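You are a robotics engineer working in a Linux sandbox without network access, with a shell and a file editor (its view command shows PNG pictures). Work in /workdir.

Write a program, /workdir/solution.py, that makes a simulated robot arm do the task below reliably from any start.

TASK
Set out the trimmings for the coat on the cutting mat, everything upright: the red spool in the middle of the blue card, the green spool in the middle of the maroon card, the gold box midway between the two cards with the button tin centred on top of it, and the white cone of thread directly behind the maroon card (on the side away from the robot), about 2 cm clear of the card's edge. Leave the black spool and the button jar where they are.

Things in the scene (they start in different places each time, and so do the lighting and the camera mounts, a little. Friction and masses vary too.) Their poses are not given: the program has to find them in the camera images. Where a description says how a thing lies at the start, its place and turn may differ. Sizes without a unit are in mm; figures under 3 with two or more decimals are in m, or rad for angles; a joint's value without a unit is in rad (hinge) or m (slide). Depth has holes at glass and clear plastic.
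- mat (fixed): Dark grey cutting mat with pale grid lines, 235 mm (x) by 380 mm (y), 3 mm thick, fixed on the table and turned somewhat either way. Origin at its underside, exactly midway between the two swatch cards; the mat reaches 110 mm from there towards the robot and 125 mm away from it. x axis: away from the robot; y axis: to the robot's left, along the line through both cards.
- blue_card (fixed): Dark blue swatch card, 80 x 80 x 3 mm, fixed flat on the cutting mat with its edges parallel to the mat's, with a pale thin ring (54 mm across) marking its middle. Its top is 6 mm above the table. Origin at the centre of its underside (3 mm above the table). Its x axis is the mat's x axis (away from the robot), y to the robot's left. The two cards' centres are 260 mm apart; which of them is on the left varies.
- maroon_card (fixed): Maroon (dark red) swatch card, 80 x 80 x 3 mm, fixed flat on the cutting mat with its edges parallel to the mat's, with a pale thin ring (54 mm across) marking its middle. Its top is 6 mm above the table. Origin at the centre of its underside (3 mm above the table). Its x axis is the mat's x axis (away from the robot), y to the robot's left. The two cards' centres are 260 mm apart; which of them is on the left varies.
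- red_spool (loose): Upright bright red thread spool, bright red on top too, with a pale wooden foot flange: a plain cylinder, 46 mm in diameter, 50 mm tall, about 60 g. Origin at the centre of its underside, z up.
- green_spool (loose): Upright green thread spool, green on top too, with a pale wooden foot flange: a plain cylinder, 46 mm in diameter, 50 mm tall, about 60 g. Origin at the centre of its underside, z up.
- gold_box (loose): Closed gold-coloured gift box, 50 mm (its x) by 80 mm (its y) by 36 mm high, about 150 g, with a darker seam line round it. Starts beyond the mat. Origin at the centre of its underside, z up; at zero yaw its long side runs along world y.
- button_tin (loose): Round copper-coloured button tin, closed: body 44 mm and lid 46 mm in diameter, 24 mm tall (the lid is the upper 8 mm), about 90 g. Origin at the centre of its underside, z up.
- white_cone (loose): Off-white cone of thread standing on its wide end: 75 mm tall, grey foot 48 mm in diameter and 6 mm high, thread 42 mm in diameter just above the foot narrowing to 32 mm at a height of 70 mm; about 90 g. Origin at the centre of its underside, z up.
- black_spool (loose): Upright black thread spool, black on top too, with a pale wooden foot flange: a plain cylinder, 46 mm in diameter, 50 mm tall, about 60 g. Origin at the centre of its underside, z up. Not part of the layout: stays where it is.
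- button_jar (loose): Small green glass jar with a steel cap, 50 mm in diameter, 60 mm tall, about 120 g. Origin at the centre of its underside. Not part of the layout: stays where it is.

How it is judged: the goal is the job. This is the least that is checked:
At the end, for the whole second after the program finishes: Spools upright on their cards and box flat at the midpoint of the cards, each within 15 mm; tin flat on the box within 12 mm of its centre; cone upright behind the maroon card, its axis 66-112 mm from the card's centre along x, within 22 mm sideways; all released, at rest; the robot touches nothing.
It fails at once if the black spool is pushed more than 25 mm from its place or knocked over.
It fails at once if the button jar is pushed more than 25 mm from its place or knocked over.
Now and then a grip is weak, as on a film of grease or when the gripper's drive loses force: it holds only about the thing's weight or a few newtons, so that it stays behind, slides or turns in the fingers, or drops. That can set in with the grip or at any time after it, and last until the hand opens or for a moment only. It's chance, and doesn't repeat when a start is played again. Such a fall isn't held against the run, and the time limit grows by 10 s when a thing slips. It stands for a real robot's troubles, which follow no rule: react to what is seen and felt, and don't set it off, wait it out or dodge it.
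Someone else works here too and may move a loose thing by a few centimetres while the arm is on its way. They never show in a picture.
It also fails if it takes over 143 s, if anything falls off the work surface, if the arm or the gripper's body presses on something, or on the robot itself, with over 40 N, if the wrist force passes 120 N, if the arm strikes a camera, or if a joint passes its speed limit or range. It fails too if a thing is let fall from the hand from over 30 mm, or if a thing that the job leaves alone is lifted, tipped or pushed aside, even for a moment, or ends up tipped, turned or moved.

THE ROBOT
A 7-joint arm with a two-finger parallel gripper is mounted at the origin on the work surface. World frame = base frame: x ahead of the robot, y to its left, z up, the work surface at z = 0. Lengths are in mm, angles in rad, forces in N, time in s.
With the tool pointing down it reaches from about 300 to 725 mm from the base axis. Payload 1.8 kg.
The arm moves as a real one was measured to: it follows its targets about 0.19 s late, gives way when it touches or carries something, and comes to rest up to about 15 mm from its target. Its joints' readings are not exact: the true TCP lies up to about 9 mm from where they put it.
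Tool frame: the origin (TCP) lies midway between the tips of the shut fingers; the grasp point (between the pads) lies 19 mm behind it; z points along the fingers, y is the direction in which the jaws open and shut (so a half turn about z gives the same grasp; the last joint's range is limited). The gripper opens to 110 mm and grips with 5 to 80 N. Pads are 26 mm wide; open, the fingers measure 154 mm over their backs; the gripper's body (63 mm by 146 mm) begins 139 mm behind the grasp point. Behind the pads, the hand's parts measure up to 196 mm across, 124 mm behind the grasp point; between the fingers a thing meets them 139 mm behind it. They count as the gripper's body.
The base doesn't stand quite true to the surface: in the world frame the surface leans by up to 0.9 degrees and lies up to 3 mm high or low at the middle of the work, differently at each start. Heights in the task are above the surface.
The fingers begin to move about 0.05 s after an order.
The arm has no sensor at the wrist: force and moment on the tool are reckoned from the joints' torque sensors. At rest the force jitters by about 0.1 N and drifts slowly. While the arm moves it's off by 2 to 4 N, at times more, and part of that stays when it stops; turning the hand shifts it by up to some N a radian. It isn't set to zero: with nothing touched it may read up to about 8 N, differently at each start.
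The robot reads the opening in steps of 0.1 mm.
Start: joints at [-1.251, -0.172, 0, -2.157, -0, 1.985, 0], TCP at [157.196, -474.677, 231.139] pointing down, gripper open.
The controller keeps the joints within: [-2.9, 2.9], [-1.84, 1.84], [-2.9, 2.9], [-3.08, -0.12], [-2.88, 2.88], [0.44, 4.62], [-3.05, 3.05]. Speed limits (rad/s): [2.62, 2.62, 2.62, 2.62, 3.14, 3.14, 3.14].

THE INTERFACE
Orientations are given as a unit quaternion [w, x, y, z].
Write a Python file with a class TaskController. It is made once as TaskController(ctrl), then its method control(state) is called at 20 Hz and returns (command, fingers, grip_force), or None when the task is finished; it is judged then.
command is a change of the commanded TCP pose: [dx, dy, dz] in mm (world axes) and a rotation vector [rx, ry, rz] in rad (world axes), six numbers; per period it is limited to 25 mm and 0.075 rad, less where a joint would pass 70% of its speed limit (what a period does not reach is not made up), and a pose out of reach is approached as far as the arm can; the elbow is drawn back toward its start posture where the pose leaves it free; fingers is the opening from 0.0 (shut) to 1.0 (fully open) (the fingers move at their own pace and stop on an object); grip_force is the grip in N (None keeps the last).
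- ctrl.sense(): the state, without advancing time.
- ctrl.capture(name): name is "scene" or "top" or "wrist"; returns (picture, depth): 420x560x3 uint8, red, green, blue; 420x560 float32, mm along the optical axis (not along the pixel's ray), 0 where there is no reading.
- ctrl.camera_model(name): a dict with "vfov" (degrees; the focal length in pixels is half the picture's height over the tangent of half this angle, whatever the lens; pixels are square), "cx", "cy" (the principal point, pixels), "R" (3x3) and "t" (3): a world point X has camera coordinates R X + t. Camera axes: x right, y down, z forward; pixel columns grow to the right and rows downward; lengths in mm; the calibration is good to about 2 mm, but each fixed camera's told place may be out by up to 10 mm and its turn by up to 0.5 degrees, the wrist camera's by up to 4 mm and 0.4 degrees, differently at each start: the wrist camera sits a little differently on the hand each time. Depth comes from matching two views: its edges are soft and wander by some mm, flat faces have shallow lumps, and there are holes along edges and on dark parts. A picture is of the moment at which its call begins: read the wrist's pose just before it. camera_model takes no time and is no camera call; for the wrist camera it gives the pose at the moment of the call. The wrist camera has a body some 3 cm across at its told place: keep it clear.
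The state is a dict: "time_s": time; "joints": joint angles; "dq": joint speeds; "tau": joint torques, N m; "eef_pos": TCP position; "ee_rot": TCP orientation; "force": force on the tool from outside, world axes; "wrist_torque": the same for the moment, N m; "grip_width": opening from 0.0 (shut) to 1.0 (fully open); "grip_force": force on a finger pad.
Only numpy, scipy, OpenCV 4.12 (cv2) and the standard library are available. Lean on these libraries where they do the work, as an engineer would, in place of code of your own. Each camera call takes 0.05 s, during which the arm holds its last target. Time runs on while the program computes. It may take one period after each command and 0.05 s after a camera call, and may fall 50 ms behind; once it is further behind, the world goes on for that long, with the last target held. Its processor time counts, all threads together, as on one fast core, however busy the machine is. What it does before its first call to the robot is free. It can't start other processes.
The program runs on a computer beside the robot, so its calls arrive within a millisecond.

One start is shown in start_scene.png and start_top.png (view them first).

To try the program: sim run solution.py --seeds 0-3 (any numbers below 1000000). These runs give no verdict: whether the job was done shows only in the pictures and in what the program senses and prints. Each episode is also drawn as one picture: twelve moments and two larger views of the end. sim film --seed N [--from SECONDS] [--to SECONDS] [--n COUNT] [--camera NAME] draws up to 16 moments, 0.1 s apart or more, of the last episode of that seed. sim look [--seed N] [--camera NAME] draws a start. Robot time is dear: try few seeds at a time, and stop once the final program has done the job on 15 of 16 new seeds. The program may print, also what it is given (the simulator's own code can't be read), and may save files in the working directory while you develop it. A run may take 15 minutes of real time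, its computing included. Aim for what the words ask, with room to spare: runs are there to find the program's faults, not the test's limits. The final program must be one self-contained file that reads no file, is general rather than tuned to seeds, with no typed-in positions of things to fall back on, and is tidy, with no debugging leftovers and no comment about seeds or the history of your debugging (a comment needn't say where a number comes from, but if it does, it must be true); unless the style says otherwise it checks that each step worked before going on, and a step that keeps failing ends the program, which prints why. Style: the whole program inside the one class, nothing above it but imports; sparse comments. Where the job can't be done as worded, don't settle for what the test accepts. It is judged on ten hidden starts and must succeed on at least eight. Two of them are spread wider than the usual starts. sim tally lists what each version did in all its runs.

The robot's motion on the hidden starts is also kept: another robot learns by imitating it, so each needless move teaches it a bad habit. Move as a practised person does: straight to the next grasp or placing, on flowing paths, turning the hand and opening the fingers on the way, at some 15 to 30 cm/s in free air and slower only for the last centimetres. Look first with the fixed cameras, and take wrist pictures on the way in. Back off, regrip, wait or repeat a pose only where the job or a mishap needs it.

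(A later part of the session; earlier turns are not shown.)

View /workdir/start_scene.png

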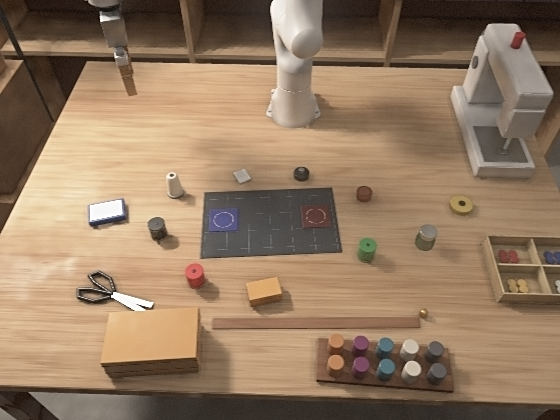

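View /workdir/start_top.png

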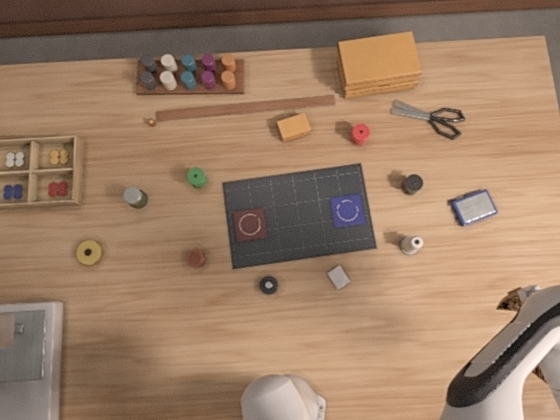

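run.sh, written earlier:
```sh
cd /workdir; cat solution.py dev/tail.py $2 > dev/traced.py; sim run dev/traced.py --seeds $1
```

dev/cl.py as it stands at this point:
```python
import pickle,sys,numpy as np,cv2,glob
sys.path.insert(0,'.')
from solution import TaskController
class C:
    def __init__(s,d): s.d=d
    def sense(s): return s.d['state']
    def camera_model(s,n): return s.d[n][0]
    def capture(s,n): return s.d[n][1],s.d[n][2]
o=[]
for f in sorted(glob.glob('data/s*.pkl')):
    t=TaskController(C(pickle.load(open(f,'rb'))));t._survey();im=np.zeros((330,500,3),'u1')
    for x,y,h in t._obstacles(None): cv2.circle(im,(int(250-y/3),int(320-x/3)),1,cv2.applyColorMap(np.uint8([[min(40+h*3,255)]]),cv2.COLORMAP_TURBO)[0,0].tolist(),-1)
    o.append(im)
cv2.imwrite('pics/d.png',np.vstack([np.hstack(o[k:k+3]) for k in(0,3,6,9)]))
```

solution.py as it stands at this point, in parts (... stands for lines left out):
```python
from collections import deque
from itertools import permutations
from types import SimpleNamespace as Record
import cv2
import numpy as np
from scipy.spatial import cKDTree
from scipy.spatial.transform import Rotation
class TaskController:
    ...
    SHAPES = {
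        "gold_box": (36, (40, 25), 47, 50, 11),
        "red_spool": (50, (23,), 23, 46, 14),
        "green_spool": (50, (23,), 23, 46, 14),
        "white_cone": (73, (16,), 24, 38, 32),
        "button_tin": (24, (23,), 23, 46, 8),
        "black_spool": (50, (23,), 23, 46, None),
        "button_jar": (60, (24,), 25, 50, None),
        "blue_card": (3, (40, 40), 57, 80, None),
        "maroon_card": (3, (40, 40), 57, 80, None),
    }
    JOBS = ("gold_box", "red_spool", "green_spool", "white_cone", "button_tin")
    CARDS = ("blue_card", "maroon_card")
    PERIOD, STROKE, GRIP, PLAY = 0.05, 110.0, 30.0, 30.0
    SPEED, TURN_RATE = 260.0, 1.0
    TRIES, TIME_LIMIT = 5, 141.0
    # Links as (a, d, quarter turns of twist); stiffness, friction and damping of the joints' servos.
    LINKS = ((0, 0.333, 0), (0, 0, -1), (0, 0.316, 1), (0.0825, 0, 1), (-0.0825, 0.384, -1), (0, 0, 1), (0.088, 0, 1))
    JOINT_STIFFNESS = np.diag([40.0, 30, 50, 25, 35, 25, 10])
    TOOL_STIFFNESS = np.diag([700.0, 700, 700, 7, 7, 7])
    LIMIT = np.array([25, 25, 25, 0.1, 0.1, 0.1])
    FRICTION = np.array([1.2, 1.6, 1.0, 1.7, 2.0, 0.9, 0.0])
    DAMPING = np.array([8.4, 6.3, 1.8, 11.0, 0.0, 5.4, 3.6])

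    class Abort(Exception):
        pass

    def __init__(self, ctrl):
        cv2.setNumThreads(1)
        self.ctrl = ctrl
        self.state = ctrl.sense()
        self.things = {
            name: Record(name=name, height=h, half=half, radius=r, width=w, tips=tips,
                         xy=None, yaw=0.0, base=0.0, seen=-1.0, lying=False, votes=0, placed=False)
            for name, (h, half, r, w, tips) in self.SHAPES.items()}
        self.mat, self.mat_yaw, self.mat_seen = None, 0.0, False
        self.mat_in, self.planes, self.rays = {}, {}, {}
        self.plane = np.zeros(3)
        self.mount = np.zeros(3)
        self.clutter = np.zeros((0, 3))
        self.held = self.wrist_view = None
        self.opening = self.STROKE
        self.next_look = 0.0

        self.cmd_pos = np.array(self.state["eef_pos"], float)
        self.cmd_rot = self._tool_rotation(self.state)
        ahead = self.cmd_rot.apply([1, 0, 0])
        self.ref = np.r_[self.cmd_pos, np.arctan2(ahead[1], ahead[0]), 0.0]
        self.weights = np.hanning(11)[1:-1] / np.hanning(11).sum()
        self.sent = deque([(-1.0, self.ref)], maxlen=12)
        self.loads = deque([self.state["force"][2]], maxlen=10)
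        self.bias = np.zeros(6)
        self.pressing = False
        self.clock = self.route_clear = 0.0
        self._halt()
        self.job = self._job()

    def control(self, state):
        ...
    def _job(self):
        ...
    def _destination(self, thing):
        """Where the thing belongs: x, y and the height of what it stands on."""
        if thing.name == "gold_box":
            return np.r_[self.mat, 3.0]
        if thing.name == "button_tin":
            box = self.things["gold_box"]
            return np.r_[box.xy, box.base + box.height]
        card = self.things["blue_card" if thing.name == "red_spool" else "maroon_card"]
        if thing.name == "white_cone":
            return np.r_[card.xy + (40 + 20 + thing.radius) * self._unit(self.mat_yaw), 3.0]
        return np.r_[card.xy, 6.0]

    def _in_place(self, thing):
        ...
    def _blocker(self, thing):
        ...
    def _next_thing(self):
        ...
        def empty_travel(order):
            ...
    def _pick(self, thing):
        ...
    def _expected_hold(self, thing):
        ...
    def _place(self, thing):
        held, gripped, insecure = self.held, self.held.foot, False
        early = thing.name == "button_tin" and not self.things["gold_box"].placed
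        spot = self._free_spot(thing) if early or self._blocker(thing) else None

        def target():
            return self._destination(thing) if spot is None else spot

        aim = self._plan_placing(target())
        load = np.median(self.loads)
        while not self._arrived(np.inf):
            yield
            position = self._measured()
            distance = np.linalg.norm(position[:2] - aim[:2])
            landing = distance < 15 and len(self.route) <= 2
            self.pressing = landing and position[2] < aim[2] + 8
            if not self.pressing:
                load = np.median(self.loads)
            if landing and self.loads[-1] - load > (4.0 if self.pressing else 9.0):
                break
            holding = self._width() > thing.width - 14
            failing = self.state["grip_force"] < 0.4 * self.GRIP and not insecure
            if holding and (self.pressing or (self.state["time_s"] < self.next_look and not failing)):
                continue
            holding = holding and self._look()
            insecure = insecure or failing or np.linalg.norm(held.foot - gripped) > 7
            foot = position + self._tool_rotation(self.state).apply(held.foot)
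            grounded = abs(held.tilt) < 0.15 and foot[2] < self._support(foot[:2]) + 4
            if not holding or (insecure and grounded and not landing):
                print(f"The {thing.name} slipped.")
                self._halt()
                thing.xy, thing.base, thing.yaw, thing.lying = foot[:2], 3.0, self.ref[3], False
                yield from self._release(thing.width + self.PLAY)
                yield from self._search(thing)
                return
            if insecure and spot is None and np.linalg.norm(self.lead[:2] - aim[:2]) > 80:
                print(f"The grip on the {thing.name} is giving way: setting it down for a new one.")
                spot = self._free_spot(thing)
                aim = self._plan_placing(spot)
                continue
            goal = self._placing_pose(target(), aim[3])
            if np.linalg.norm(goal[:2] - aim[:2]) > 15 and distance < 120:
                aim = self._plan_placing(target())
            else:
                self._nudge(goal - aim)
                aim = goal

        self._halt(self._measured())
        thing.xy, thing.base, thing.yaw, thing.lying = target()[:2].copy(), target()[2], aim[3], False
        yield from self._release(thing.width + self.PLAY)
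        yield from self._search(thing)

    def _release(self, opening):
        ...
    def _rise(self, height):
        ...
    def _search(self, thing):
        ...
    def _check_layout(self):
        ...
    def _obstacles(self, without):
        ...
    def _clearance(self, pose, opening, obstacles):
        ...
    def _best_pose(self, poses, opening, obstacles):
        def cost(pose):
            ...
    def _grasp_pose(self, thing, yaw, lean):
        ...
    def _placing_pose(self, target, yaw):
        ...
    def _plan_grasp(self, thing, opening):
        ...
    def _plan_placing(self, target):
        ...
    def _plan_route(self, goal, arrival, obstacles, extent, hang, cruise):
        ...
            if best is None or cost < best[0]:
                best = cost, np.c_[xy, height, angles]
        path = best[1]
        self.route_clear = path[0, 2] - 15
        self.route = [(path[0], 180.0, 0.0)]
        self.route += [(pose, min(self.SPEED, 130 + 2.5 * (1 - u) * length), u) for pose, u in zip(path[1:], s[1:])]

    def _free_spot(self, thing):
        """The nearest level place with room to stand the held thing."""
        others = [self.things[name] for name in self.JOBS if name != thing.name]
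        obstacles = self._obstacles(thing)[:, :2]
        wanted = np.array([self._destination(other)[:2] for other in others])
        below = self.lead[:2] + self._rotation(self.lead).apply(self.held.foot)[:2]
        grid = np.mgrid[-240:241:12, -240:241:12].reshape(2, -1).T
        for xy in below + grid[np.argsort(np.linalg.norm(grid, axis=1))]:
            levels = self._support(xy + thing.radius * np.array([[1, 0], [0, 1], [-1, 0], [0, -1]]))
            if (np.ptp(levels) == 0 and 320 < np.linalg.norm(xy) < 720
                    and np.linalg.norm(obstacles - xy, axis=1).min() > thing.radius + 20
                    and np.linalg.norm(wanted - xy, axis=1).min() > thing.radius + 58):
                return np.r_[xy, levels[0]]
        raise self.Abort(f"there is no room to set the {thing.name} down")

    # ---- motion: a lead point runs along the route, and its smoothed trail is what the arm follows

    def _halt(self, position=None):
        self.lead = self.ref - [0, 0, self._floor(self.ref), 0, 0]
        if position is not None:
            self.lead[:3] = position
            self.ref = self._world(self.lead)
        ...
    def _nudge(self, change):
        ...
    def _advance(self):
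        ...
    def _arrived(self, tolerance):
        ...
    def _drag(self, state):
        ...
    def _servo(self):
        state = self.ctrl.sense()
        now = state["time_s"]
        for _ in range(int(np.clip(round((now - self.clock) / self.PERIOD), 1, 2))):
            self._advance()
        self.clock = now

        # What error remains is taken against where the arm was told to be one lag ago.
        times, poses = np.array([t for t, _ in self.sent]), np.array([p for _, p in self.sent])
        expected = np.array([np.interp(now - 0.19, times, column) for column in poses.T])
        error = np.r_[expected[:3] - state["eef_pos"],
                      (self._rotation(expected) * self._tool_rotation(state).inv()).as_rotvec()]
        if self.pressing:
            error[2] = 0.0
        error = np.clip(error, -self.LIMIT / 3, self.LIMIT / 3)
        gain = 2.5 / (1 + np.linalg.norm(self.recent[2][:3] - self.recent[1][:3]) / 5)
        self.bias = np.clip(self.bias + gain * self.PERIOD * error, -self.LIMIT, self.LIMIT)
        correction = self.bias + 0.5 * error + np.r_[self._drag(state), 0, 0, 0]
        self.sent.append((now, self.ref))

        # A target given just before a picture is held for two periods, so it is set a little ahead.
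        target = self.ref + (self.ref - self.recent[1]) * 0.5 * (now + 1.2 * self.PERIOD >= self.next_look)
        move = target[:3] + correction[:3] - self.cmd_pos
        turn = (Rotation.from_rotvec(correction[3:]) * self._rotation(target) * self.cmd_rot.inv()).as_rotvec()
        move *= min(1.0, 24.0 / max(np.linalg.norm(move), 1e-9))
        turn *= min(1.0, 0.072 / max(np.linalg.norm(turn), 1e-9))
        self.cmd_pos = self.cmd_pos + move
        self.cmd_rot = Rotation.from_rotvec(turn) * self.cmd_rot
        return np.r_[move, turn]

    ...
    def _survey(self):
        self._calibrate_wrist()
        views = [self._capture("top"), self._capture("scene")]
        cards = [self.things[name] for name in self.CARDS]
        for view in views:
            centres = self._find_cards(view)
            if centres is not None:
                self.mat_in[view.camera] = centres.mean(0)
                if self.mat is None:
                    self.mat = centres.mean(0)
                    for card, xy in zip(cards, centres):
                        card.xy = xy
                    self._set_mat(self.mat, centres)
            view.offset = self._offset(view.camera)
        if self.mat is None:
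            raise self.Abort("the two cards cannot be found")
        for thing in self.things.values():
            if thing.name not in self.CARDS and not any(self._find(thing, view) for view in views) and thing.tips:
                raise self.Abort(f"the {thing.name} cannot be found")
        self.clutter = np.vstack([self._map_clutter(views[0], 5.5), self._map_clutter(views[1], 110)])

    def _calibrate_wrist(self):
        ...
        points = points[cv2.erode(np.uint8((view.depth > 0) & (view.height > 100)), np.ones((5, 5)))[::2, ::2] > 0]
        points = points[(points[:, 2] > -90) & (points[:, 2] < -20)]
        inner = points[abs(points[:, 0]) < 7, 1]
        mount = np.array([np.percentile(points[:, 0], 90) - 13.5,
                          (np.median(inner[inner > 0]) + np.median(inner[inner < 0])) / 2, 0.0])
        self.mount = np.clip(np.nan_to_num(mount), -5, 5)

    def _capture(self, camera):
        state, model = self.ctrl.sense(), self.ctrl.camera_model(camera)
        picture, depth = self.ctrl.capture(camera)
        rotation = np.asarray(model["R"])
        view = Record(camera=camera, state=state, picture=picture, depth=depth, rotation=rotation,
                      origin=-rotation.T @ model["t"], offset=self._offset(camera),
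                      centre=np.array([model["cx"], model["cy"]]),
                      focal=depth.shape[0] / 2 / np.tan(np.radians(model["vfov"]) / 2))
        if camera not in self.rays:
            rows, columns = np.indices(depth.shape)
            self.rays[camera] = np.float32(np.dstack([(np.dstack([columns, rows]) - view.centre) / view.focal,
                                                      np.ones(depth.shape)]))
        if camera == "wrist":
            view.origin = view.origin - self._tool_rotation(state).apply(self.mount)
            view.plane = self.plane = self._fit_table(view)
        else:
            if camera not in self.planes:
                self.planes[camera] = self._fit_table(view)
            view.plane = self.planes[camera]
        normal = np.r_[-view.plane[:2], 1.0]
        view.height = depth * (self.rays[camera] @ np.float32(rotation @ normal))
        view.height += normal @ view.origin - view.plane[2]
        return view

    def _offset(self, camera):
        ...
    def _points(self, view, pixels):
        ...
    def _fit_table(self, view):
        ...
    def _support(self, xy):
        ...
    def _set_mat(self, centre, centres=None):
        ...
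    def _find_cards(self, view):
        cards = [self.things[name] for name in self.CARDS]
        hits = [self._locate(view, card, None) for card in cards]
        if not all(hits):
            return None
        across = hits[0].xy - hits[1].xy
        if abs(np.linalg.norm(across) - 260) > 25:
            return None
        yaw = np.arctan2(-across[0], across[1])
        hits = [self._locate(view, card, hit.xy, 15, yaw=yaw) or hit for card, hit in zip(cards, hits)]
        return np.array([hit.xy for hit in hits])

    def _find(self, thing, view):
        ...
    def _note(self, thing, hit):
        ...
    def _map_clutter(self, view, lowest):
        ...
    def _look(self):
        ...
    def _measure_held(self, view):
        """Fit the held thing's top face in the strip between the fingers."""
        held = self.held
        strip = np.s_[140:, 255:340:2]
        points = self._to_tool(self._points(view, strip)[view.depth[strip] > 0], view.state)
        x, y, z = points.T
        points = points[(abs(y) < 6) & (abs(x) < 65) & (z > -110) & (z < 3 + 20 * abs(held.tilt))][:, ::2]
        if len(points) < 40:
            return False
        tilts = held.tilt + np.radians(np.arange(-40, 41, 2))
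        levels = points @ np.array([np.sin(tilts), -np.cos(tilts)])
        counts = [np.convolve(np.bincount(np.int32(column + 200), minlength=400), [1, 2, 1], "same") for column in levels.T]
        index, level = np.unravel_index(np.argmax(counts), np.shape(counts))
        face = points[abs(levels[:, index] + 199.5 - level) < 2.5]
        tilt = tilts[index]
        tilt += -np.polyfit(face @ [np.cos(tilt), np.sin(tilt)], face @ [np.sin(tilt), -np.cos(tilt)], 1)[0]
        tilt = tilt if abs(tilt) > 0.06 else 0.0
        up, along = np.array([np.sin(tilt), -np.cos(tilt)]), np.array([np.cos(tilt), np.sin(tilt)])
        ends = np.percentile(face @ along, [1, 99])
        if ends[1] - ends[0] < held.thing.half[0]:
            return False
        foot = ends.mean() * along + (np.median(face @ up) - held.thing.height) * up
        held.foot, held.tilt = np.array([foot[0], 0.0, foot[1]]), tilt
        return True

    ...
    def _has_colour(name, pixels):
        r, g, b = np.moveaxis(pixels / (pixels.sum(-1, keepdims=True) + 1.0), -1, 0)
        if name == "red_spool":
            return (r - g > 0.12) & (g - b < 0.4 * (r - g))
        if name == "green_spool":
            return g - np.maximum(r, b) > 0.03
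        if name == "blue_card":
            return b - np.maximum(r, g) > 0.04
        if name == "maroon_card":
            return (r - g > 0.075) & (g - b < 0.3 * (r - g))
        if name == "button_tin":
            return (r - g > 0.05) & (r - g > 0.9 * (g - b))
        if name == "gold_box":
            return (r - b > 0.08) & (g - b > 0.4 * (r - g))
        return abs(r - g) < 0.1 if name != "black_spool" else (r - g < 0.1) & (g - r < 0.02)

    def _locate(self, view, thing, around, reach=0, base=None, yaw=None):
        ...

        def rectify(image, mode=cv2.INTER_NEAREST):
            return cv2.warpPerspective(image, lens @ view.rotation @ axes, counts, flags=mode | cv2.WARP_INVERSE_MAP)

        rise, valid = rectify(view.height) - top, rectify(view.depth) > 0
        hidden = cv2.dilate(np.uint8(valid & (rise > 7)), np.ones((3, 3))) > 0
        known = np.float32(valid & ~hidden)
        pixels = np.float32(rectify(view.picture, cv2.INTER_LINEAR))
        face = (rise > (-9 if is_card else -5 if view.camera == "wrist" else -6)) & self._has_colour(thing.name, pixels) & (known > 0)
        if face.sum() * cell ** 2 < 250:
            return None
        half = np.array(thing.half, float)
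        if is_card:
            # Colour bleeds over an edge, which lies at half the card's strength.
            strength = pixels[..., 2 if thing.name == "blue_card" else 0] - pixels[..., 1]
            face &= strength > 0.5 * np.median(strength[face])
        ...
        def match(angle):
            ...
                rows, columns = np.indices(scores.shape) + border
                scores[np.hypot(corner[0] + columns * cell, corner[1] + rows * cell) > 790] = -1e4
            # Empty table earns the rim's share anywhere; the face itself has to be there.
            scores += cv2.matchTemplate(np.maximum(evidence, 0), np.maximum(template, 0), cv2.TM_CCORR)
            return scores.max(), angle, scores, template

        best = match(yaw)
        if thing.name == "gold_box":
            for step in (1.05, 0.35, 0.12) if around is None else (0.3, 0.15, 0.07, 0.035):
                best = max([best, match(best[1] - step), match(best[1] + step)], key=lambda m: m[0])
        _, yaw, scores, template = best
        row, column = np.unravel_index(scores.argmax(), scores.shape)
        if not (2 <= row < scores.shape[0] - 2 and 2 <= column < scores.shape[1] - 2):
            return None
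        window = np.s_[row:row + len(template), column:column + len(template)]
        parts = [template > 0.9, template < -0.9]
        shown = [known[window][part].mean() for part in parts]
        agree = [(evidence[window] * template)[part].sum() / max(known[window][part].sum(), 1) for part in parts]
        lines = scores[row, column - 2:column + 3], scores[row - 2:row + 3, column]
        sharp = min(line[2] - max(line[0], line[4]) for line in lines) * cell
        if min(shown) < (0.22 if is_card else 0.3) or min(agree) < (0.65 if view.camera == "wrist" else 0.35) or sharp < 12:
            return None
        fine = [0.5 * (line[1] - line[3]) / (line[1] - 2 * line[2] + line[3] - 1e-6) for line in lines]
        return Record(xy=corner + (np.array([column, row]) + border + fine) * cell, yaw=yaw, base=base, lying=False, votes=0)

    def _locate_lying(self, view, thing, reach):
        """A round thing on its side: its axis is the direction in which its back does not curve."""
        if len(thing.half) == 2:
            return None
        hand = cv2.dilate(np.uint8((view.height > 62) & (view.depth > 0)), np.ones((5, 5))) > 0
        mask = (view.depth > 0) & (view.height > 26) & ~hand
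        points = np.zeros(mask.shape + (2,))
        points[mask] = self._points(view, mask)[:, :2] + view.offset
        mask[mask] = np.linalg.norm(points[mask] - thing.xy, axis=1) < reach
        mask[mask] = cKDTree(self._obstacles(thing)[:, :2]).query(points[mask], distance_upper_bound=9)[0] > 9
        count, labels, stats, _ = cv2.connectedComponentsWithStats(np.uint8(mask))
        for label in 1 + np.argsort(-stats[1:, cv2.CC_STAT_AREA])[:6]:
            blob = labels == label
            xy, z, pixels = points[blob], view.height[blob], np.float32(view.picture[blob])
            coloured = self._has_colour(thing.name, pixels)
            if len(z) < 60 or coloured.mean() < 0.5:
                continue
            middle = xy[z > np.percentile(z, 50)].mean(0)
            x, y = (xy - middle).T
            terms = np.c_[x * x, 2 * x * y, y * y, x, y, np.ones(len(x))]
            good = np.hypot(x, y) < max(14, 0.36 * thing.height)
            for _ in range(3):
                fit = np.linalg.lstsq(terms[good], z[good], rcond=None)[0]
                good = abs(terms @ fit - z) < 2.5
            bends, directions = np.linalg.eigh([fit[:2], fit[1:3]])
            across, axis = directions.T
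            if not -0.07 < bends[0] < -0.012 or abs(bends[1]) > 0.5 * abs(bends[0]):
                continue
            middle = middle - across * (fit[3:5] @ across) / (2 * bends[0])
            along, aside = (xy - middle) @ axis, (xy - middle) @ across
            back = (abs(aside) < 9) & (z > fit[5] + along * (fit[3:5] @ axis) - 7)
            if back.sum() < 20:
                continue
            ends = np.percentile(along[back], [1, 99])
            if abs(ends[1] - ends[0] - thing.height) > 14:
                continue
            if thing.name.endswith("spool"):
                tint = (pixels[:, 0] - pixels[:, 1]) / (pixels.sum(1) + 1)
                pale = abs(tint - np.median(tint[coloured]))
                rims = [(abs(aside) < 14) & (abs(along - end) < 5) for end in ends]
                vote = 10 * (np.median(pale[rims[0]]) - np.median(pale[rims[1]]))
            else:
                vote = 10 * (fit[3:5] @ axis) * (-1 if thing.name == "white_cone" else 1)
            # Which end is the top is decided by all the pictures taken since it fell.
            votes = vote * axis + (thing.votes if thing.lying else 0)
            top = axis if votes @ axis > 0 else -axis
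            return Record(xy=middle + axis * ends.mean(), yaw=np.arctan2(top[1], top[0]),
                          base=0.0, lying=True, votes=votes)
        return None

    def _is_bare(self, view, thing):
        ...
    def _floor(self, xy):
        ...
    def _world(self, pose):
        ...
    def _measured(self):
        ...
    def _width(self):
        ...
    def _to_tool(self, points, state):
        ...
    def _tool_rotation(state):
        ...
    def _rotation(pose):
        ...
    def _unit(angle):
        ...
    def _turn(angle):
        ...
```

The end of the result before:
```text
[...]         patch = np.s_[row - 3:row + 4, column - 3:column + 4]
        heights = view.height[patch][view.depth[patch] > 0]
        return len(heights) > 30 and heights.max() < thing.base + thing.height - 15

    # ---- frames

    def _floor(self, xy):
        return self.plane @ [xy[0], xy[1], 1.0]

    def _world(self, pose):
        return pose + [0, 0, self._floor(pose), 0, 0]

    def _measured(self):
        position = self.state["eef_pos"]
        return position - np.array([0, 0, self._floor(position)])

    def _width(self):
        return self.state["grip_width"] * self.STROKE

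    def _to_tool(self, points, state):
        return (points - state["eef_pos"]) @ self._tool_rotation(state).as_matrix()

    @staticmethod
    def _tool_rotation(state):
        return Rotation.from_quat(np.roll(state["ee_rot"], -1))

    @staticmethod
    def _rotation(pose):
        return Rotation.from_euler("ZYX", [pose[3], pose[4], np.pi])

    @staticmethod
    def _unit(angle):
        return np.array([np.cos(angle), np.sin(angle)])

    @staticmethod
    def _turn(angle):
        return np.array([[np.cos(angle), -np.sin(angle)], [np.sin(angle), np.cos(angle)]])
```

```bash
cd /workdir; python3 - <<'E'
s=open('solution.py').read()
def between(a,b,new):
    global s
    i=s.index(a); j=s.index(b,i); s=s[:i]+new+s[j:]
def rep(a,b):
    global s
    assert s.count(a)==1,(a,s.count(a)); s=s.replace(a,b)
between("            holding = self._width() > thing.width - 14","            foot = position + self._tool",'''            holding = self._width() > 0.45 * thing.width
            failing = self.state["grip_force"] < 0.4 * self.GRIP and not insecure
            if holding and (self.pressing or (self.state["time_s"] < self.next_look and not failing)):
                continue
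            seen = holding and self._look()
            holding = seen or (holding and self.state["grip_force"] > 0.5)
            insecure = insecure or failing or not seen or np.linalg.norm(held.foot - gripped) > 7
''')
between("            if insecure and spot is None and","            goal = self._placing_pose(target()",'''            remaining = np.linalg.norm(self.lead[:2] - aim[:2])
            if insecure and spot is None and remaining > 80:
                spot = self._free_spot(thing, remaining - 30)
                if spot is not None:
                    print(f"The grip on the {thing.name} is giving way: setting it down for a new one.")
                    aim = self._plan_placing(spot)
                    continue
''')
rep('''        spot = self._free_spot(thing) if early or self._blocker(thing) else None
''','''        spot = None
        if early or self._blocker(thing):
            spot = self._free_spot(thing, 300)
            if spot is None:
                raise self.Abort(f"there is no room to set the {thing.name} aside")
''')
between("    def _free_spot(","    # ---- motion",'''    def _free_spot(self, thing, within):
        """The nearest level place with room to stand the held thing, or None."""
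        others = [self.things[name] for name in self.JOBS if name != thing.name]
        wanted = [self._destination(other)[:2] for other in others]
        below = self.lead[:2] + self._rotation(self.lead).apply(self.held.foot)[:2]
        spots = below + np.mgrid[-300:301:12, -300:301:12].reshape(2, -1).T
        levels = np.array([self._support(spots + thing.radius * self._unit(k * np.pi / 2)) for k in range(4)])
        reach, distance = np.linalg.norm(spots, axis=1), np.linalg.norm(spots - below, axis=1)
        good = (np.ptp(levels, axis=0) == 0) & (reach > 320) & (reach < 720) & (spots[:, 0] > 200) & (distance < within)
        good[good] = cKDTree(self._obstacles(thing)[:, :2]).query(spots[good])[0] > thing.radius + 20
        good[good] = cKDTree(wanted).query(spots[good])[0] > thing.radius + 58
        nearest = np.where(good, distance, np.inf).argmin()
        return np.r_[spots[nearest], levels[0, nearest]] if good.any() else None

''')
rep('''        if thing.name == "gold_box":
            for step in (1.05, 0.35, 0.12) if around is None else (0.3, 0.15, 0.07, 0.035):
                best = max([best, match(best[1] - step), match(best[1] + step)], key=lambda m: m[0])
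''','''        steps = ()
        if thing.name == "gold_box":
            steps = (1.05, 0.35, 0.12) if around is None else (0.3, 0.15, 0.07, 0.035)
        elif is_card and around is None:
            steps = (0.26,)
        for step in steps:
            best = max([best, match(best[1] - step), match(best[1] + step)], key=lambda m: m[0])
''')
rep('''        face = (rise > (-9 if is_card else -5 if view.camera == "wrist" else -6)) & self._has_colour(thing.name, pixels) & (known > 0)
''','''        band, quality = (5, 0.65) if view.camera == "wrist" else (6, 0.35)
        face = (rise > -(9 if is_card else band)) & self._has_colour(thing.name, pixels) & (known > 0)
''')
rep('''min(agree) < (0.65 if view.camera == "wrist" else 0.35) or''',"min(agree) < quality or")
rep('''        return Record(xy=corner + (np.array([column, row]) + border + fine) * cell, yaw=yaw, base=base, lying=False, votes=0)
''','''        xy = corner + (np.array([column, row]) + border + fine) * cell
        if not is_card:
            # Seen at a slant, the near wall adds to the face and the far edge loses from it.
            xy += 2.2 * (xy - view.offset - view.origin[:2]) / view.focal
        return Record(xy=xy, yaw=yaw, base=base, lying=False, votes=0)
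''')
rep('''        counts = [np.convolve(np.bincount(np.int32(column + 200), minlength=400), [1, 2, 1], "same") for column in levels.T]
''','''        counts = [np.convolve(np.bincount(column, minlength=400), [1, 2, 1], "same")
                  for column in np.int32(levels.T + 200)]
''')
rep("tilt += -np.polyfit","tilt -= np.polyfit")
rep("count, labels, stats, _ =","_, labels, stats, _ =")
rep("    TRIES, TIME_LIMIT = 5, 141.0\n    # Links as (a, d, quarter turns of twist); stiffness, friction and damping of the joints' servos.\n",
"    TRIES, TIME_LIMIT = 6, 141.0\n    LIMIT = np.array([25, 25, 25, 0.1, 0.1, 0.1])\n\n    # A model of the arm in SI units; links are (a, d, quarter turns of twist).\n")
rep("    LIMIT = np.array([25, 25, 25, 0.1, 0.1, 0.1])\n    FRICTION","    FRICTION")
s=s.replace("self.LIMIT","self.MAX_BIAS").replace("\n    LIMIT =","\n    MAX_BIAS =")
rep('''        return abs(r - g) < 0.1 if name != "black_spool" else (r - g < 0.1) & (g - r < 0.02)''','''        if name == "black_spool":
            return (r - g < 0.1) & (g - r < 0.02)
        return abs(r - g) < 0.1''')
open('solution.py','w').write(s)
E
awk 'length>120{print FILENAME": "FNR}' solution.py
cat > dev/stress.py <<'E'
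import pickle,sys,numpy as np,glob,copy
from scipy.spatial.transform import Rotation as Ro
sys.path.insert(0,'.')
from solution import TaskController
np.set_printoptions(precision=1,suppress=True,linewidth=200)
class C:
    def __init__(s,d,a=0,g=(1,1,1)): s.d=d;s.a=a;s.g=np.array(g)
    def sense(s): return s.d['state']
    def camera_model(s,n):
        m=dict(s.d[n][0])
        if n!='wrist': m['R']=m['R']@Ro.from_euler('z',-s.a).as_matrix()
        return m
    def capture(s,n): return np.clip(s.d[n][1]*s.g,0,255).astype('u1'),s.d[n][2]
B=[]
for f in sorted(glob.glob('data/s*.pkl')):
    d=pickle.load(open(f,'rb'));t0=TaskController(C(d));t0._survey();v=t0._capture('scene')
    B.append([(h.xy-t0.things[n].xy) if (h:=t0._locate(v,t0.things[n],t0.things[n].xy,40)) else [np.nan]*2 for n in t0.JOBS])
    for a,g in((np.sign(t0.mat_yaw)*.2,(1,1,1)),(0,(1.1,1,.88)),(0,(.9,1,1.12)),(0,(.55,)*3),(0,(1.35,)*3)):
        t=TaskController(C(d,a,g));R=t._turn(a)
        try: t._survey()
        except t.Abort as e: print(f,a,g,e);continue
        bad={n:(None if k.xy is None else np.round(k.xy-R@t0.things[n].xy)) for n,k in t.things.items() if k.xy is None or np.linalg.norm(k.xy-R@t0.things[n].xy)>5}
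        if bad: print(f,a,g,bad)
print(np.nanmean(B,0),np.nanmax(np.linalg.norm(B,axis=2),0),np.isnan(B).sum())
E
python3 dev/stress.py
```

```text
data/s00.pkl 0 (1.1, 1, 0.88) the two cards cannot be found
data/s00.pkl 0 (0.9, 1, 1.12) the two cards cannot be found
data/s01.pkl 0 (1.1, 1, 0.88) the two cards cannot be found
data/s01.pkl 0 (0.9, 1, 1.12) the two cards cannot be found
data/s02.pkl 0 (0.9, 1, 1.12) the two cards cannot be found
data/s03.pkl 0 (0.9, 1, 1.12) the two cards cannot be found
data/s04.pkl 0 (1.1, 1, 0.88) the two cards cannot be found
data/s04.pkl 0 (0.9, 1, 1.12) the two cards cannot be found
data/s05.pkl 0 (1.1, 1, 0.88) the two cards cannot be found
data/s05.pkl 0 (0.9, 1, 1.12) the two cards cannot be found
data/s06.pkl 0 (1.1, 1, 0.88) the two cards cannot be found
data/s06.pkl 0 (0.9, 1, 1.12) the two cards cannot be found
data/s07.pkl 0 (1.1, 1, 0.88) the two cards cannot be found
data/s07.pkl 0 (0.9, 1, 1.12) the two cards cannot be found
data/s08.pkl 0 (1.1, 1, 0.88) the two cards cannot be found
data/s08.pkl 0 (0.9, 1, 1.12) {'blue_card': array([10.,  1.]), 'maroon_card': array([11.,  1.])}
data/s09.pkl 0 (0.9, 1, 1.12) the two cards cannot be found
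data/s10.pkl 0 (1.1, 1, 0.88) the two cards cannot be found
data/s10.pkl 0 (0.9, 1, 1.12) the two cards cannot be found
data/s11.pkl 0 (1.1, 1, 0.88) the two cards cannot be found
data/s11.pkl 0 (0.9, 1, 1.12) the two cards cannot be found
[[-0.5 -0.4]
 [ 1.  -1.4]
 [ 0.1 -0.8]
 [ 3.2 -0.4]
 [-2.2 -2.2]] [4.9 5.3 5.3 6.5 9.5] 4
```

```bash
cd /workdir; cat > dev/wb.py <<'E'
import pickle,sys,numpy as np,glob
sys.path.insert(0,'.')
from solution import TaskController
np.set_printoptions(precision=3,suppress=True,linewidth=200)
class C:
    def __init__(s,d): s.d=d
    def sense(s): return s.d['state']
    def camera_model(s,n): return s.d[n][0]
    def capture(s,n): return s.d[n][1],s.d[n][2]
for f in sorted(glob.glob('data/s*.pkl')):
    t=TaskController(C(pickle.load(open(f,'rb'))));t._survey();o=[]
    for n in('top','scene'):
        v=t._capture(n);k=np.s_[::4,::4];P=t._points(v,k);flat=(abs(v.height[k])<9)&(np.hypot(P[...,0]-480,P[...,1])<300);px=np.float32(v.picture[k][flat]);b=px.sum(1)
        dark=b<np.percentile(b,20);m=np.median(px[dark],0);sup=t._support(P[flat][:,:2]+v.offset)
        w=np.median(px[sup==0],0);o+=[m/m.mean(),(sup[dark]==3).mean().round(2),w/w.mean()]
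    print(*o)
E
python3 dev/wb.py
```

```text
[1.022 0.983 0.996] 0.95 [1.239 0.975 0.786] [1.033 0.99  0.976] 0.92 [1.215 0.986 0.799]
[1.038 0.981 0.981] 0.97 [1.239 0.986 0.775] [1.054 0.995 0.951] 0.87 [1.203 1.002 0.795]
[1.036 0.975 0.99 ] 0.93 [1.255 0.981 0.764] [1.011 0.995 0.995] 0.91 [1.223 1.    0.777]
[1.035 0.965 1.   ] 0.88 [1.217 0.983 0.8  ] [1.011 0.994 0.994] 0.88 [1.19  1.007 0.803]
[1.024 0.981 0.995] 0.98 [1.228 0.991 0.781] [1.019 0.99  0.99 ] 0.93 [1.216 1.002 0.782]
[1.038 0.975 0.987] 0.94 [1.239 0.981 0.78 ] [1.045 0.991 0.964] 0.88 [1.227 0.993 0.78 ]
[1.019 0.977 1.005] 0.96 [1.227 0.989 0.784] [1.048 0.983 0.969] 0.89 [1.226 0.996 0.779]
[1.033 0.976 0.991] 0.96 [1.232 0.978 0.79 ] [1.061 0.983 0.956] 0.91 [1.223 0.992 0.785]
[1.078 0.968 0.954] 0.95 [1.235 0.978 0.787] [1.066 0.987 0.947] 0.87 [1.221 0.994 0.785]
[1.036 0.982 0.982] 0.96 [1.256 0.975 0.768] [1.013 0.987 1.   ] 0.93 [1.237 0.983 0.78 ]
[1.056 0.972 0.972] 0.95 [1.237 0.988 0.776] [1.06  0.991 0.95 ] 0.92 [1.224 0.993 0.782]
[1.037 0.982 0.982] 0.96 [1.259 0.977 0.764] [1.019 0.991 0.991] 0.94 [1.249 0.985 0.766]
```

```bash
cd /workdir; python3 - <<'E'
s=open('solution.py').read()
def rep(a,b):
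    global s
    assert s.count(a)==1,(a,s.count(a)); s=s.replace(a,b)
rep('''        cards = [self.things[name] for name in self.CARDS]
        for view in views:
''','''        self._balance_colours(views[0])
        cards = [self.things[name] for name in self.CARDS]
        for view in views:
''')
rep('''    def _capture(self''','''    def _balance_colours(self, view):
        """The darkest flat pixels in reach are the mat's, which should come out a slightly warm grey."""
        sample = np.s_[::4, ::4]
        points = self._points(view, sample)
        flat = (abs(view.height[sample]) < 9) & (points[..., 0] > 200) & (np.linalg.norm(points, axis=2) < 700)
        pixels = np.float32(view.picture[sample][flat])
        grey = np.median(pixels[pixels.sum(1) <= np.percentile(pixels.sum(1), 10)], axis=0)
        self.gains = np.float32(np.clip([1.035, 0.98, 0.985] * (grey.mean() / grey), 0.85, 1.15))

    def _capture(self''')
rep("np.float32(rectify(view.picture, cv2.INTER_LINEAR))","rectify(view.picture, cv2.INTER_LINEAR) * self.gains")
rep("np.float32(view.picture[blob])","view.picture[blob] * self.gains")
rep("        self.mount = np.zeros(3)\n","        self.mount, self.gains = np.zeros(3), np.ones(3)\n")
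open('solution.py','w').write(s)
E
sed -i 's/^    B.append/    print(t0.gains*100,end="")\n&/' dev/stress.py; python3 dev/stress.py; python3 dev/card.py
```

```text
[100.4 100.2  99.4][ 99.7  99.9 100.4][100.2 100.1  99.8][ 99.4 101.   99.7][101.1  99.9  99. ][100.1  99.7 100.2][102.1  99.4  98.5][100.1 100.4  99.5][ 96.3 100.3 103.8][ 98.9 100.3 100.8][ 98.4  99.9 101.9][100.2 100.3  99.4][[-0.6 -0.5]
 [ 1.1 -1.5]
 [-0.  -0.9]
 [ 2.9 -0.9]
 [-2.3 -2.3]] [4.8 5.8 5.5 6.8 9.2] 2
531 [0.8 2.1 3.5 4.8 6.4]
```

```bash
cd /workdir; cat > dev/fault.py <<'E'

_Traced = TaskController
class TaskController(_Traced):
    dropped=None; until=0; blind=None
    def _pick(s,t):
        if s.dropped is None: s.dropped=set(); s.faked=set(); s.rng=np.random.default_rng(int(s.mat[0]*10))
        if t.name not in s.faked and t.name!='gold_box':
            s.faked.add(t.name); t.xy=t.xy+30*s._unit(s.rng.uniform(0,6.3)); s.blind=t
        return (yield from super()._pick(t))
    def _locate(s,view,t,*a,**k):
        if t is s.blind:
            if np.linalg.norm(view.state['eef_pos'][:2]-t.xy)>25: return None
            s.blind=None; s.say('UNBLIND',t.name,s._measured())
        return super()._locate(view,t,*a,**k)
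    def control(s,st):
        r=super().control(st)
        if r is None: return r
        if s.held and s.held.thing.name not in s.dropped and not s.held.slantwise:
            h=s._measured()[2]-s.held.foot[2]; v=np.linalg.norm(s.recent[2][:2]-s.recent[1][:2])*20
            if 12<h<24 and v>90: s.dropped.add(s.held.thing.name); s.until=st['time_s']+.2; s.w=(s._width()+10)/110; s.say('DROP',s.held.thing.name,h,v)
        return (r[0],s.w,r[2]) if st['time_s']<s.until else r
E
rm -f data/pic_* data/run_*; sh dev/run.sh 16-18 dev/fault.py
```

```text
seed 16: ran (47.73 s, 0.33 s of it while the program computed)
  peaks (forces smoothed over 0.04 s; joint_speed as a share of its limit): {'wrist_N': 8.0, 'joint_speed': 0.43}; upsets: ['red_spool was moved 20 mm at 3.3 s']
  printed:
    The grip on the gold_box is giving way: setting it down for a new one.
    The gold_box slipped.
    The grip on the white_cone is giving way: setting it down for a new one.
    The grip on the red_spool is giving way: setting it down for a new one.
    The red_spool slipped.
    The grip on the button_tin is giving way: setting it down for a new one.
    The button_tin slipped.
    The button_tin slipped.
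    The grip on the green_spool is giving way: setting it down for a new one.
    The green_spool slipped.
    Done: everything is in its place.
    run 460_65 cpu max 0.064
    4.41 PICKED gold_box True [708.8 -59.1] err [ 1.8  0.7 -1.9] w 47.9 foot [0.8 0.  9.2] 0.0
    4.86 DROP gold_box 16.0 244.7
    5.51 PLACED gold_box off [ 208.3 -109.3   -3. ] seen 5.5
    7.21 PICKED gold_box True [682.9 -41.4] err [-0.7 -0.3  0.3] w 47.8 foot [-0.4  0.  11.4] 0.0
    9.26 PLACED gold_box off [-0.5 -2.3  0. ] seen 9.3
    11.66 UNBLIND white_cone [ 557.1 -367.9  104.1]
    13.21 PICKED white_cone True [ 578.  -359.5] err [ 1.  -0.1  0. ] w 33.4 foot [-1.6  0.  29.1] 0.0
    13.61 DROP white_cone 13.8 222.8
    14.31 PLACED white_cone off [  20.9 -470.9   -3. ] seen 14.3
    15.96 PICKED white_cone True [ 578.2 -287.8] err [-1.1 -0.3 -1.3] w 33.5 foot [-1.9  0.  28.1] 0.0
    18.91 PLACED white_cone off [-0.5 -1.2  0. ] seen 18.9
    20.11 UNBLIND red_spool [657.8 222.5  83.4]
    21.66 PICKED red_spool True [690.6 194.7] err [ 1.   0.9 -0.1] w 43.5 foot [ 1.2  0.  13.5] 0.0
    22.06 DROP red_spool 12.8 214.0
    22.71 PLACED red_spool off [217.1 236.1  -6. ] seen 22.7
    24.46 PICKED red_spool True [691.7 175.4] err [-0.6  1.  -0.7] w 43.5 foot [ 0.4  0.  13. ] 0.0
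    26.91 PLACED red_spool off [-0.2  2.   0. ] seen 26.9
    28.71 UNBLIND button_tin [ 336.7 -281.9   55. ]
    30.21 PICKED button_tin True [ 349.4 -315.6] err [-0.5 -0.7 -0. ] w 42.1 foot [-1.2  0.   7.4] 0.0
    30.61 DROP button_tin 15.1 210.2
    31.26 PLACED button_tin off [-105.3 -352.6  -39. ] seen 31.3
    32.76 PICKED button_tin True [ 362.8 -292.6] err [-1.  -1.9 -1.1] w 42.1 foot [-1.6  0.   6.4] 0.0
    33.11 PLACED button_tin off [-101.3 -356.6  -39. ] seen 33.1
    34.06 PICKED button_tin True [ 366.  -295.7] err [-0.1  0.  -0.8] w 40.3 foot [-1.   0.   6.7] 0.0
    36.76 PLACED button_tin off [2.2 0.3 0. ] seen 36.8
    38.56 UNBLIND green_spool [353.4 344.2  81.6]
    40.01 PICKED green_spool True [342.9 336.2] err [-2.1  2.4 -1.1] w 42.9 foot [ 0.4  0.  12.4] 0.0
    40.41 DROP green_spool 15.2 168.7
    41.06 PLACED green_spool off [-112.    99.7   -6. ] seen 41.1
    43.16 PICKED green_spool True [382.1 332.8] err [-1.4  2.  -1.1] w 42.9 foot [ 0.6  0.  12.2] 0.0
    45.06 PLACED green_spool off [-0.6  0.8  0. ] seen 45.1
seed 17: ran (46.78 s, 0.33 s of it while the program computed)
  peaks (forces smoothed over 0.04 s; joint_speed as a share of its limit): {'wrist_N': 8.53, 'joint_speed': 0.37}
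  printed:
    The grip on the gold_box is giving way: setting it down for a new one.
    The gold_box slipped.
    The grip on the button_tin is giving way: setting it down for a new one.
    The button_tin slipped.
    The grip on the white_cone is giving way: setting it down for a new one.
    The white_cone slipped.
    The grip on the red_spool is giving way: setting it down for a new one.
    The red_spool slipped.
    The grip on the green_spool is giving way: setting it down for a new one.
    The green_spool slipped.
    Done: everything is in its place.
    run 453_89 cpu max 0.057
    4.43 PICKED gold_box True [676.8 -50.4] err [ 1.6 -0.9 -1.4] w 47.9 foot [-1.5  0.   9. ] 0.0
    4.83 DROP gold_box 13.1 219.8
    5.53 PLACED gold_box off [ 185.2 -104.8   -3. ] seen 5.5
    7.28 PICKED gold_box True [657.2 -28.9] err [ 0.7  0.  -0.9] w 47.9 foot [-0.7  0.  10.1] 0.0
    9.23 PLACED gold_box off [-0.8 -3.1  0. ] seen 9.2
    11.03 UNBLIND button_tin [640.2 289.1  55.2]
    12.38 PICKED button_tin True [624.9 314.3] err [ 0.3 -1.1 -0.8] w 42.1 foot [-1.6  0.   6.6] 0.0
    12.78 DROP button_tin 12.6 215.4
    13.43 PLACED button_tin off [143.6 217.5 -39. ] seen 13.4
    15.03 PICKED button_tin True [614.9 297. ] err [-1.7 -0.8  0. ] w 42.1 foot [-1.3  0.   7.7] 0.0
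    17.28 PLACED button_tin off [1.  0.8 0. ] seen 17.3
    19.08 UNBLIND white_cone [301.6 320.9 100.1]
    20.58 PICKED white_cone True [316.1 353.3] err [-2.5  1.6 -0.5] w 33.4 foot [-5.1  0.  28.3] 3.8
    20.98 DROP white_cone 17.8 219.6
    21.63 PLACED white_cone off [-206.4  380.6   -3. ] seen 21.6
    23.43 PICKED white_cone True [342.8 331.4] err [-0.  -0.5 -0.1] w 33.2 foot [-2.1  0.  28.8] 0.0
    26.68 PLACED white_cone off [-0.1 -2.   0. ] seen 26.7
    28.18 UNBLIND red_spool [ 500.1 -223.8   76.2]
    29.73 PICKED red_spool True [ 524.2 -247.4] err [ 0.8 -1.2 -0. ] w 43.4 foot [-1.5  0.  13.9] 0.0
    30.13 DROP red_spool 12.9 210.2
    30.78 PLACED red_spool off [  36.6 -423.5   -6. ] seen 30.8
    32.43 PICKED red_spool True [ 506.7 -220.5] err [-1.3 -2.2 -1. ] w 43.4 foot [-2.2  0.  12.6] 0.0
    35.58 PLACED red_spool off [ 1.3 -0.6  0. ] seen 35.6
    36.78 UNBLIND green_spool [487.4 328.8  80.1]
    38.28 PICKED green_spool True [467.  371.8] err [ 0.3  0.8 -0.5] w 43.5 foot [-1.1  0.  12.8] 0.0
    38.68 DROP green_spool 15.3 193.0
    39.38 PLACED green_spool off [ 10.9 403.3  -6. ] seen 39.4
    41.03 PICKED green_spool True [476.9 356.1] err [-1.6  2.8 -1. ] w 43.5 foot [ 1.9  0.  12.5] 0.0
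    44.08 PLACED green_spool off [1.3 1.  0. ] seen 44.1
seed 18: ran (55.63 s, 0.33 s of it while the program computed)
  peaks (forces smoothed over 0.04 s; joint_speed as a share of its limit): {'wrist_N': 10.43, 'joint_speed': 0.44}; upsets: ['red_spool was moved 35 mm at 11.4 s']
  printed:
    The gold_box slipped.
    The grip on the gold_box is giving way: setting it down for a new one.
    The gold_box slipped.
    The red_spool slipped.
    The grip on the green_spool is giving way: setting it down for a new one.
    The green_spool slipped.
    The grip on the white_cone is giving way: setting it down for a new one.
    The grip on the button_tin is giving way: setting it down for a new one.
    The button_tin slipped.
    Done: everything is in its place.
    run 458_17 cpu max 0.071
    4.58 PICKED gold_box True [710.2   8.4] err [ 2.3  0.7 -1.6] w 48.0 foot [1.1 0.  9.4] 0.0
    4.92 PLACED gold_box off [247.4  -0.3  -3. ] seen 4.9
    5.67 PICKED gold_box True [711.5   6.8] err [-0.8  0.1 -1. ] w 47.6 foot [-0.9  0.  10.1] 0.0
    6.12 DROP gold_box 12.9 242.7
    6.78 PLACED gold_box off [210.1   1.9  -3. ] seen 6.8
    8.53 PICKED gold_box True [673.1  13.4] err [ 0.3  1.  -0.7] w 47.6 foot [ 1.3  0.  10.3] 0.0
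    10.47 PLACED gold_box off [-2.5 -1.   0. ] seen 10.5
    12.28 UNBLIND red_spool [356.4 276.5  79.5]
    13.72 PICKED red_spool True [373.  286.9] err [-1.5  2.6 -0.5] w 42.9 foot [ 0.8  0.  12.3] 0.0
    14.12 DROP red_spool 15.8 218.9
    14.78 PLACED red_spool off [-55.  107.3  -6. ] seen 14.8
    16.48 PICKED red_spool True [422.3 251.7] err [-1.5  2.  -0.7] w 42.9 foot [ 0.8  0.  12.4] 0.0
    18.18 PLACED red_spool off [-0.3 -1.9  0. ] seen 18.2
    19.98 UNBLIND green_spool [629.5 344.9  76.3]
    22.57 PICKED green_spool True [600.9 351. ] err [ 0.6 -1.  -1.6] w 42.8 foot [-1.6  0.  12. ] 0.0
    22.98 DROP green_spool 14.0 220.4
    24.43 PLACED green_spool off [166.2 331.3  -6. ] seen 21.8
    26.12 PICKED green_spool True [613.  212.6] err [-0.6 -0.4 -1.6] w 42.8 foot [-0.2  0.  12.1] 0.0
    28.82 PLACED green_spool off [1.4 2.2 0. ] seen 28.8
    30.32 UNBLIND white_cone [ 502.8 -293.8  101.2]
    31.88 PICKED white_cone True [ 512.7 -327.5] err [ 0.3 -1.3 -0.1] w 31.8 foot [-1.9  0.  29.6] 0.0
    32.27 DROP white_cone 13.7 221.1
    34.12 PLACED white_cone off [-11.4 -99.9  -3. ] seen 34.1
    35.88 PICKED white_cone True [ 517.2 -233.6] err [ 0.6 -0.7 -0.2] w 31.9 foot [-1.7  0.  28.7] 0.0
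    37.48 PLACED white_cone off [ 0.7 -0.1  0. ] seen 37.5
    39.27 UNBLIND button_tin [ 692.3 -280.5   43.3]
    40.73 PICKED button_tin True [ 676.3 -254.8] err [ 0.2 -1.2 -0.9] w 40.3 foot [-0.1  0.   6.5] 0.0
    41.12 DROP button_tin 12.2 218.3
    41.77 PLACED button_tin off [ 215.7 -234.5  -39. ] seen 41.8
    43.38 PICKED button_tin True [ 672.5 -230.3] err [-1.9 -0.6  0. ] w 40.2 foot [1.5 0.  7.6] 0.0
    45.88 PLACED button_tin off [ 0.7 -2.2  0. ] seen 45.9
    47.08 PICKED button_tin False [462.7   1.9] err [ 0.  -1.8  1.5] w 76.0 foot 0 0
    49.17 PICKED button_tin True [461.9   5.3] err [-0.8  1.2 -0.2] w 40.2 foot [0.8 0.  7.2] 0.0
    50.98 PLACED button_tin off [-66.4 -38.9 -36. ] seen 51.0
    51.52 PICKED button_tin True [393. -29.] err [-0.6  1.2 -0.6] w 40.2 foot [12.8  0.   6.9] 0.0
    53.08 PLACED button_tin off [-1.9 -3.5  0. ] seen 53.1
seed 16 drawn, picture: /workdir/pics/film_35_16.png
seed 17 drawn, picture: /workdir/pics/film_35_17.png
seed 18 drawn, picture: /workdir/pics/film_35_18.png
3 run
```

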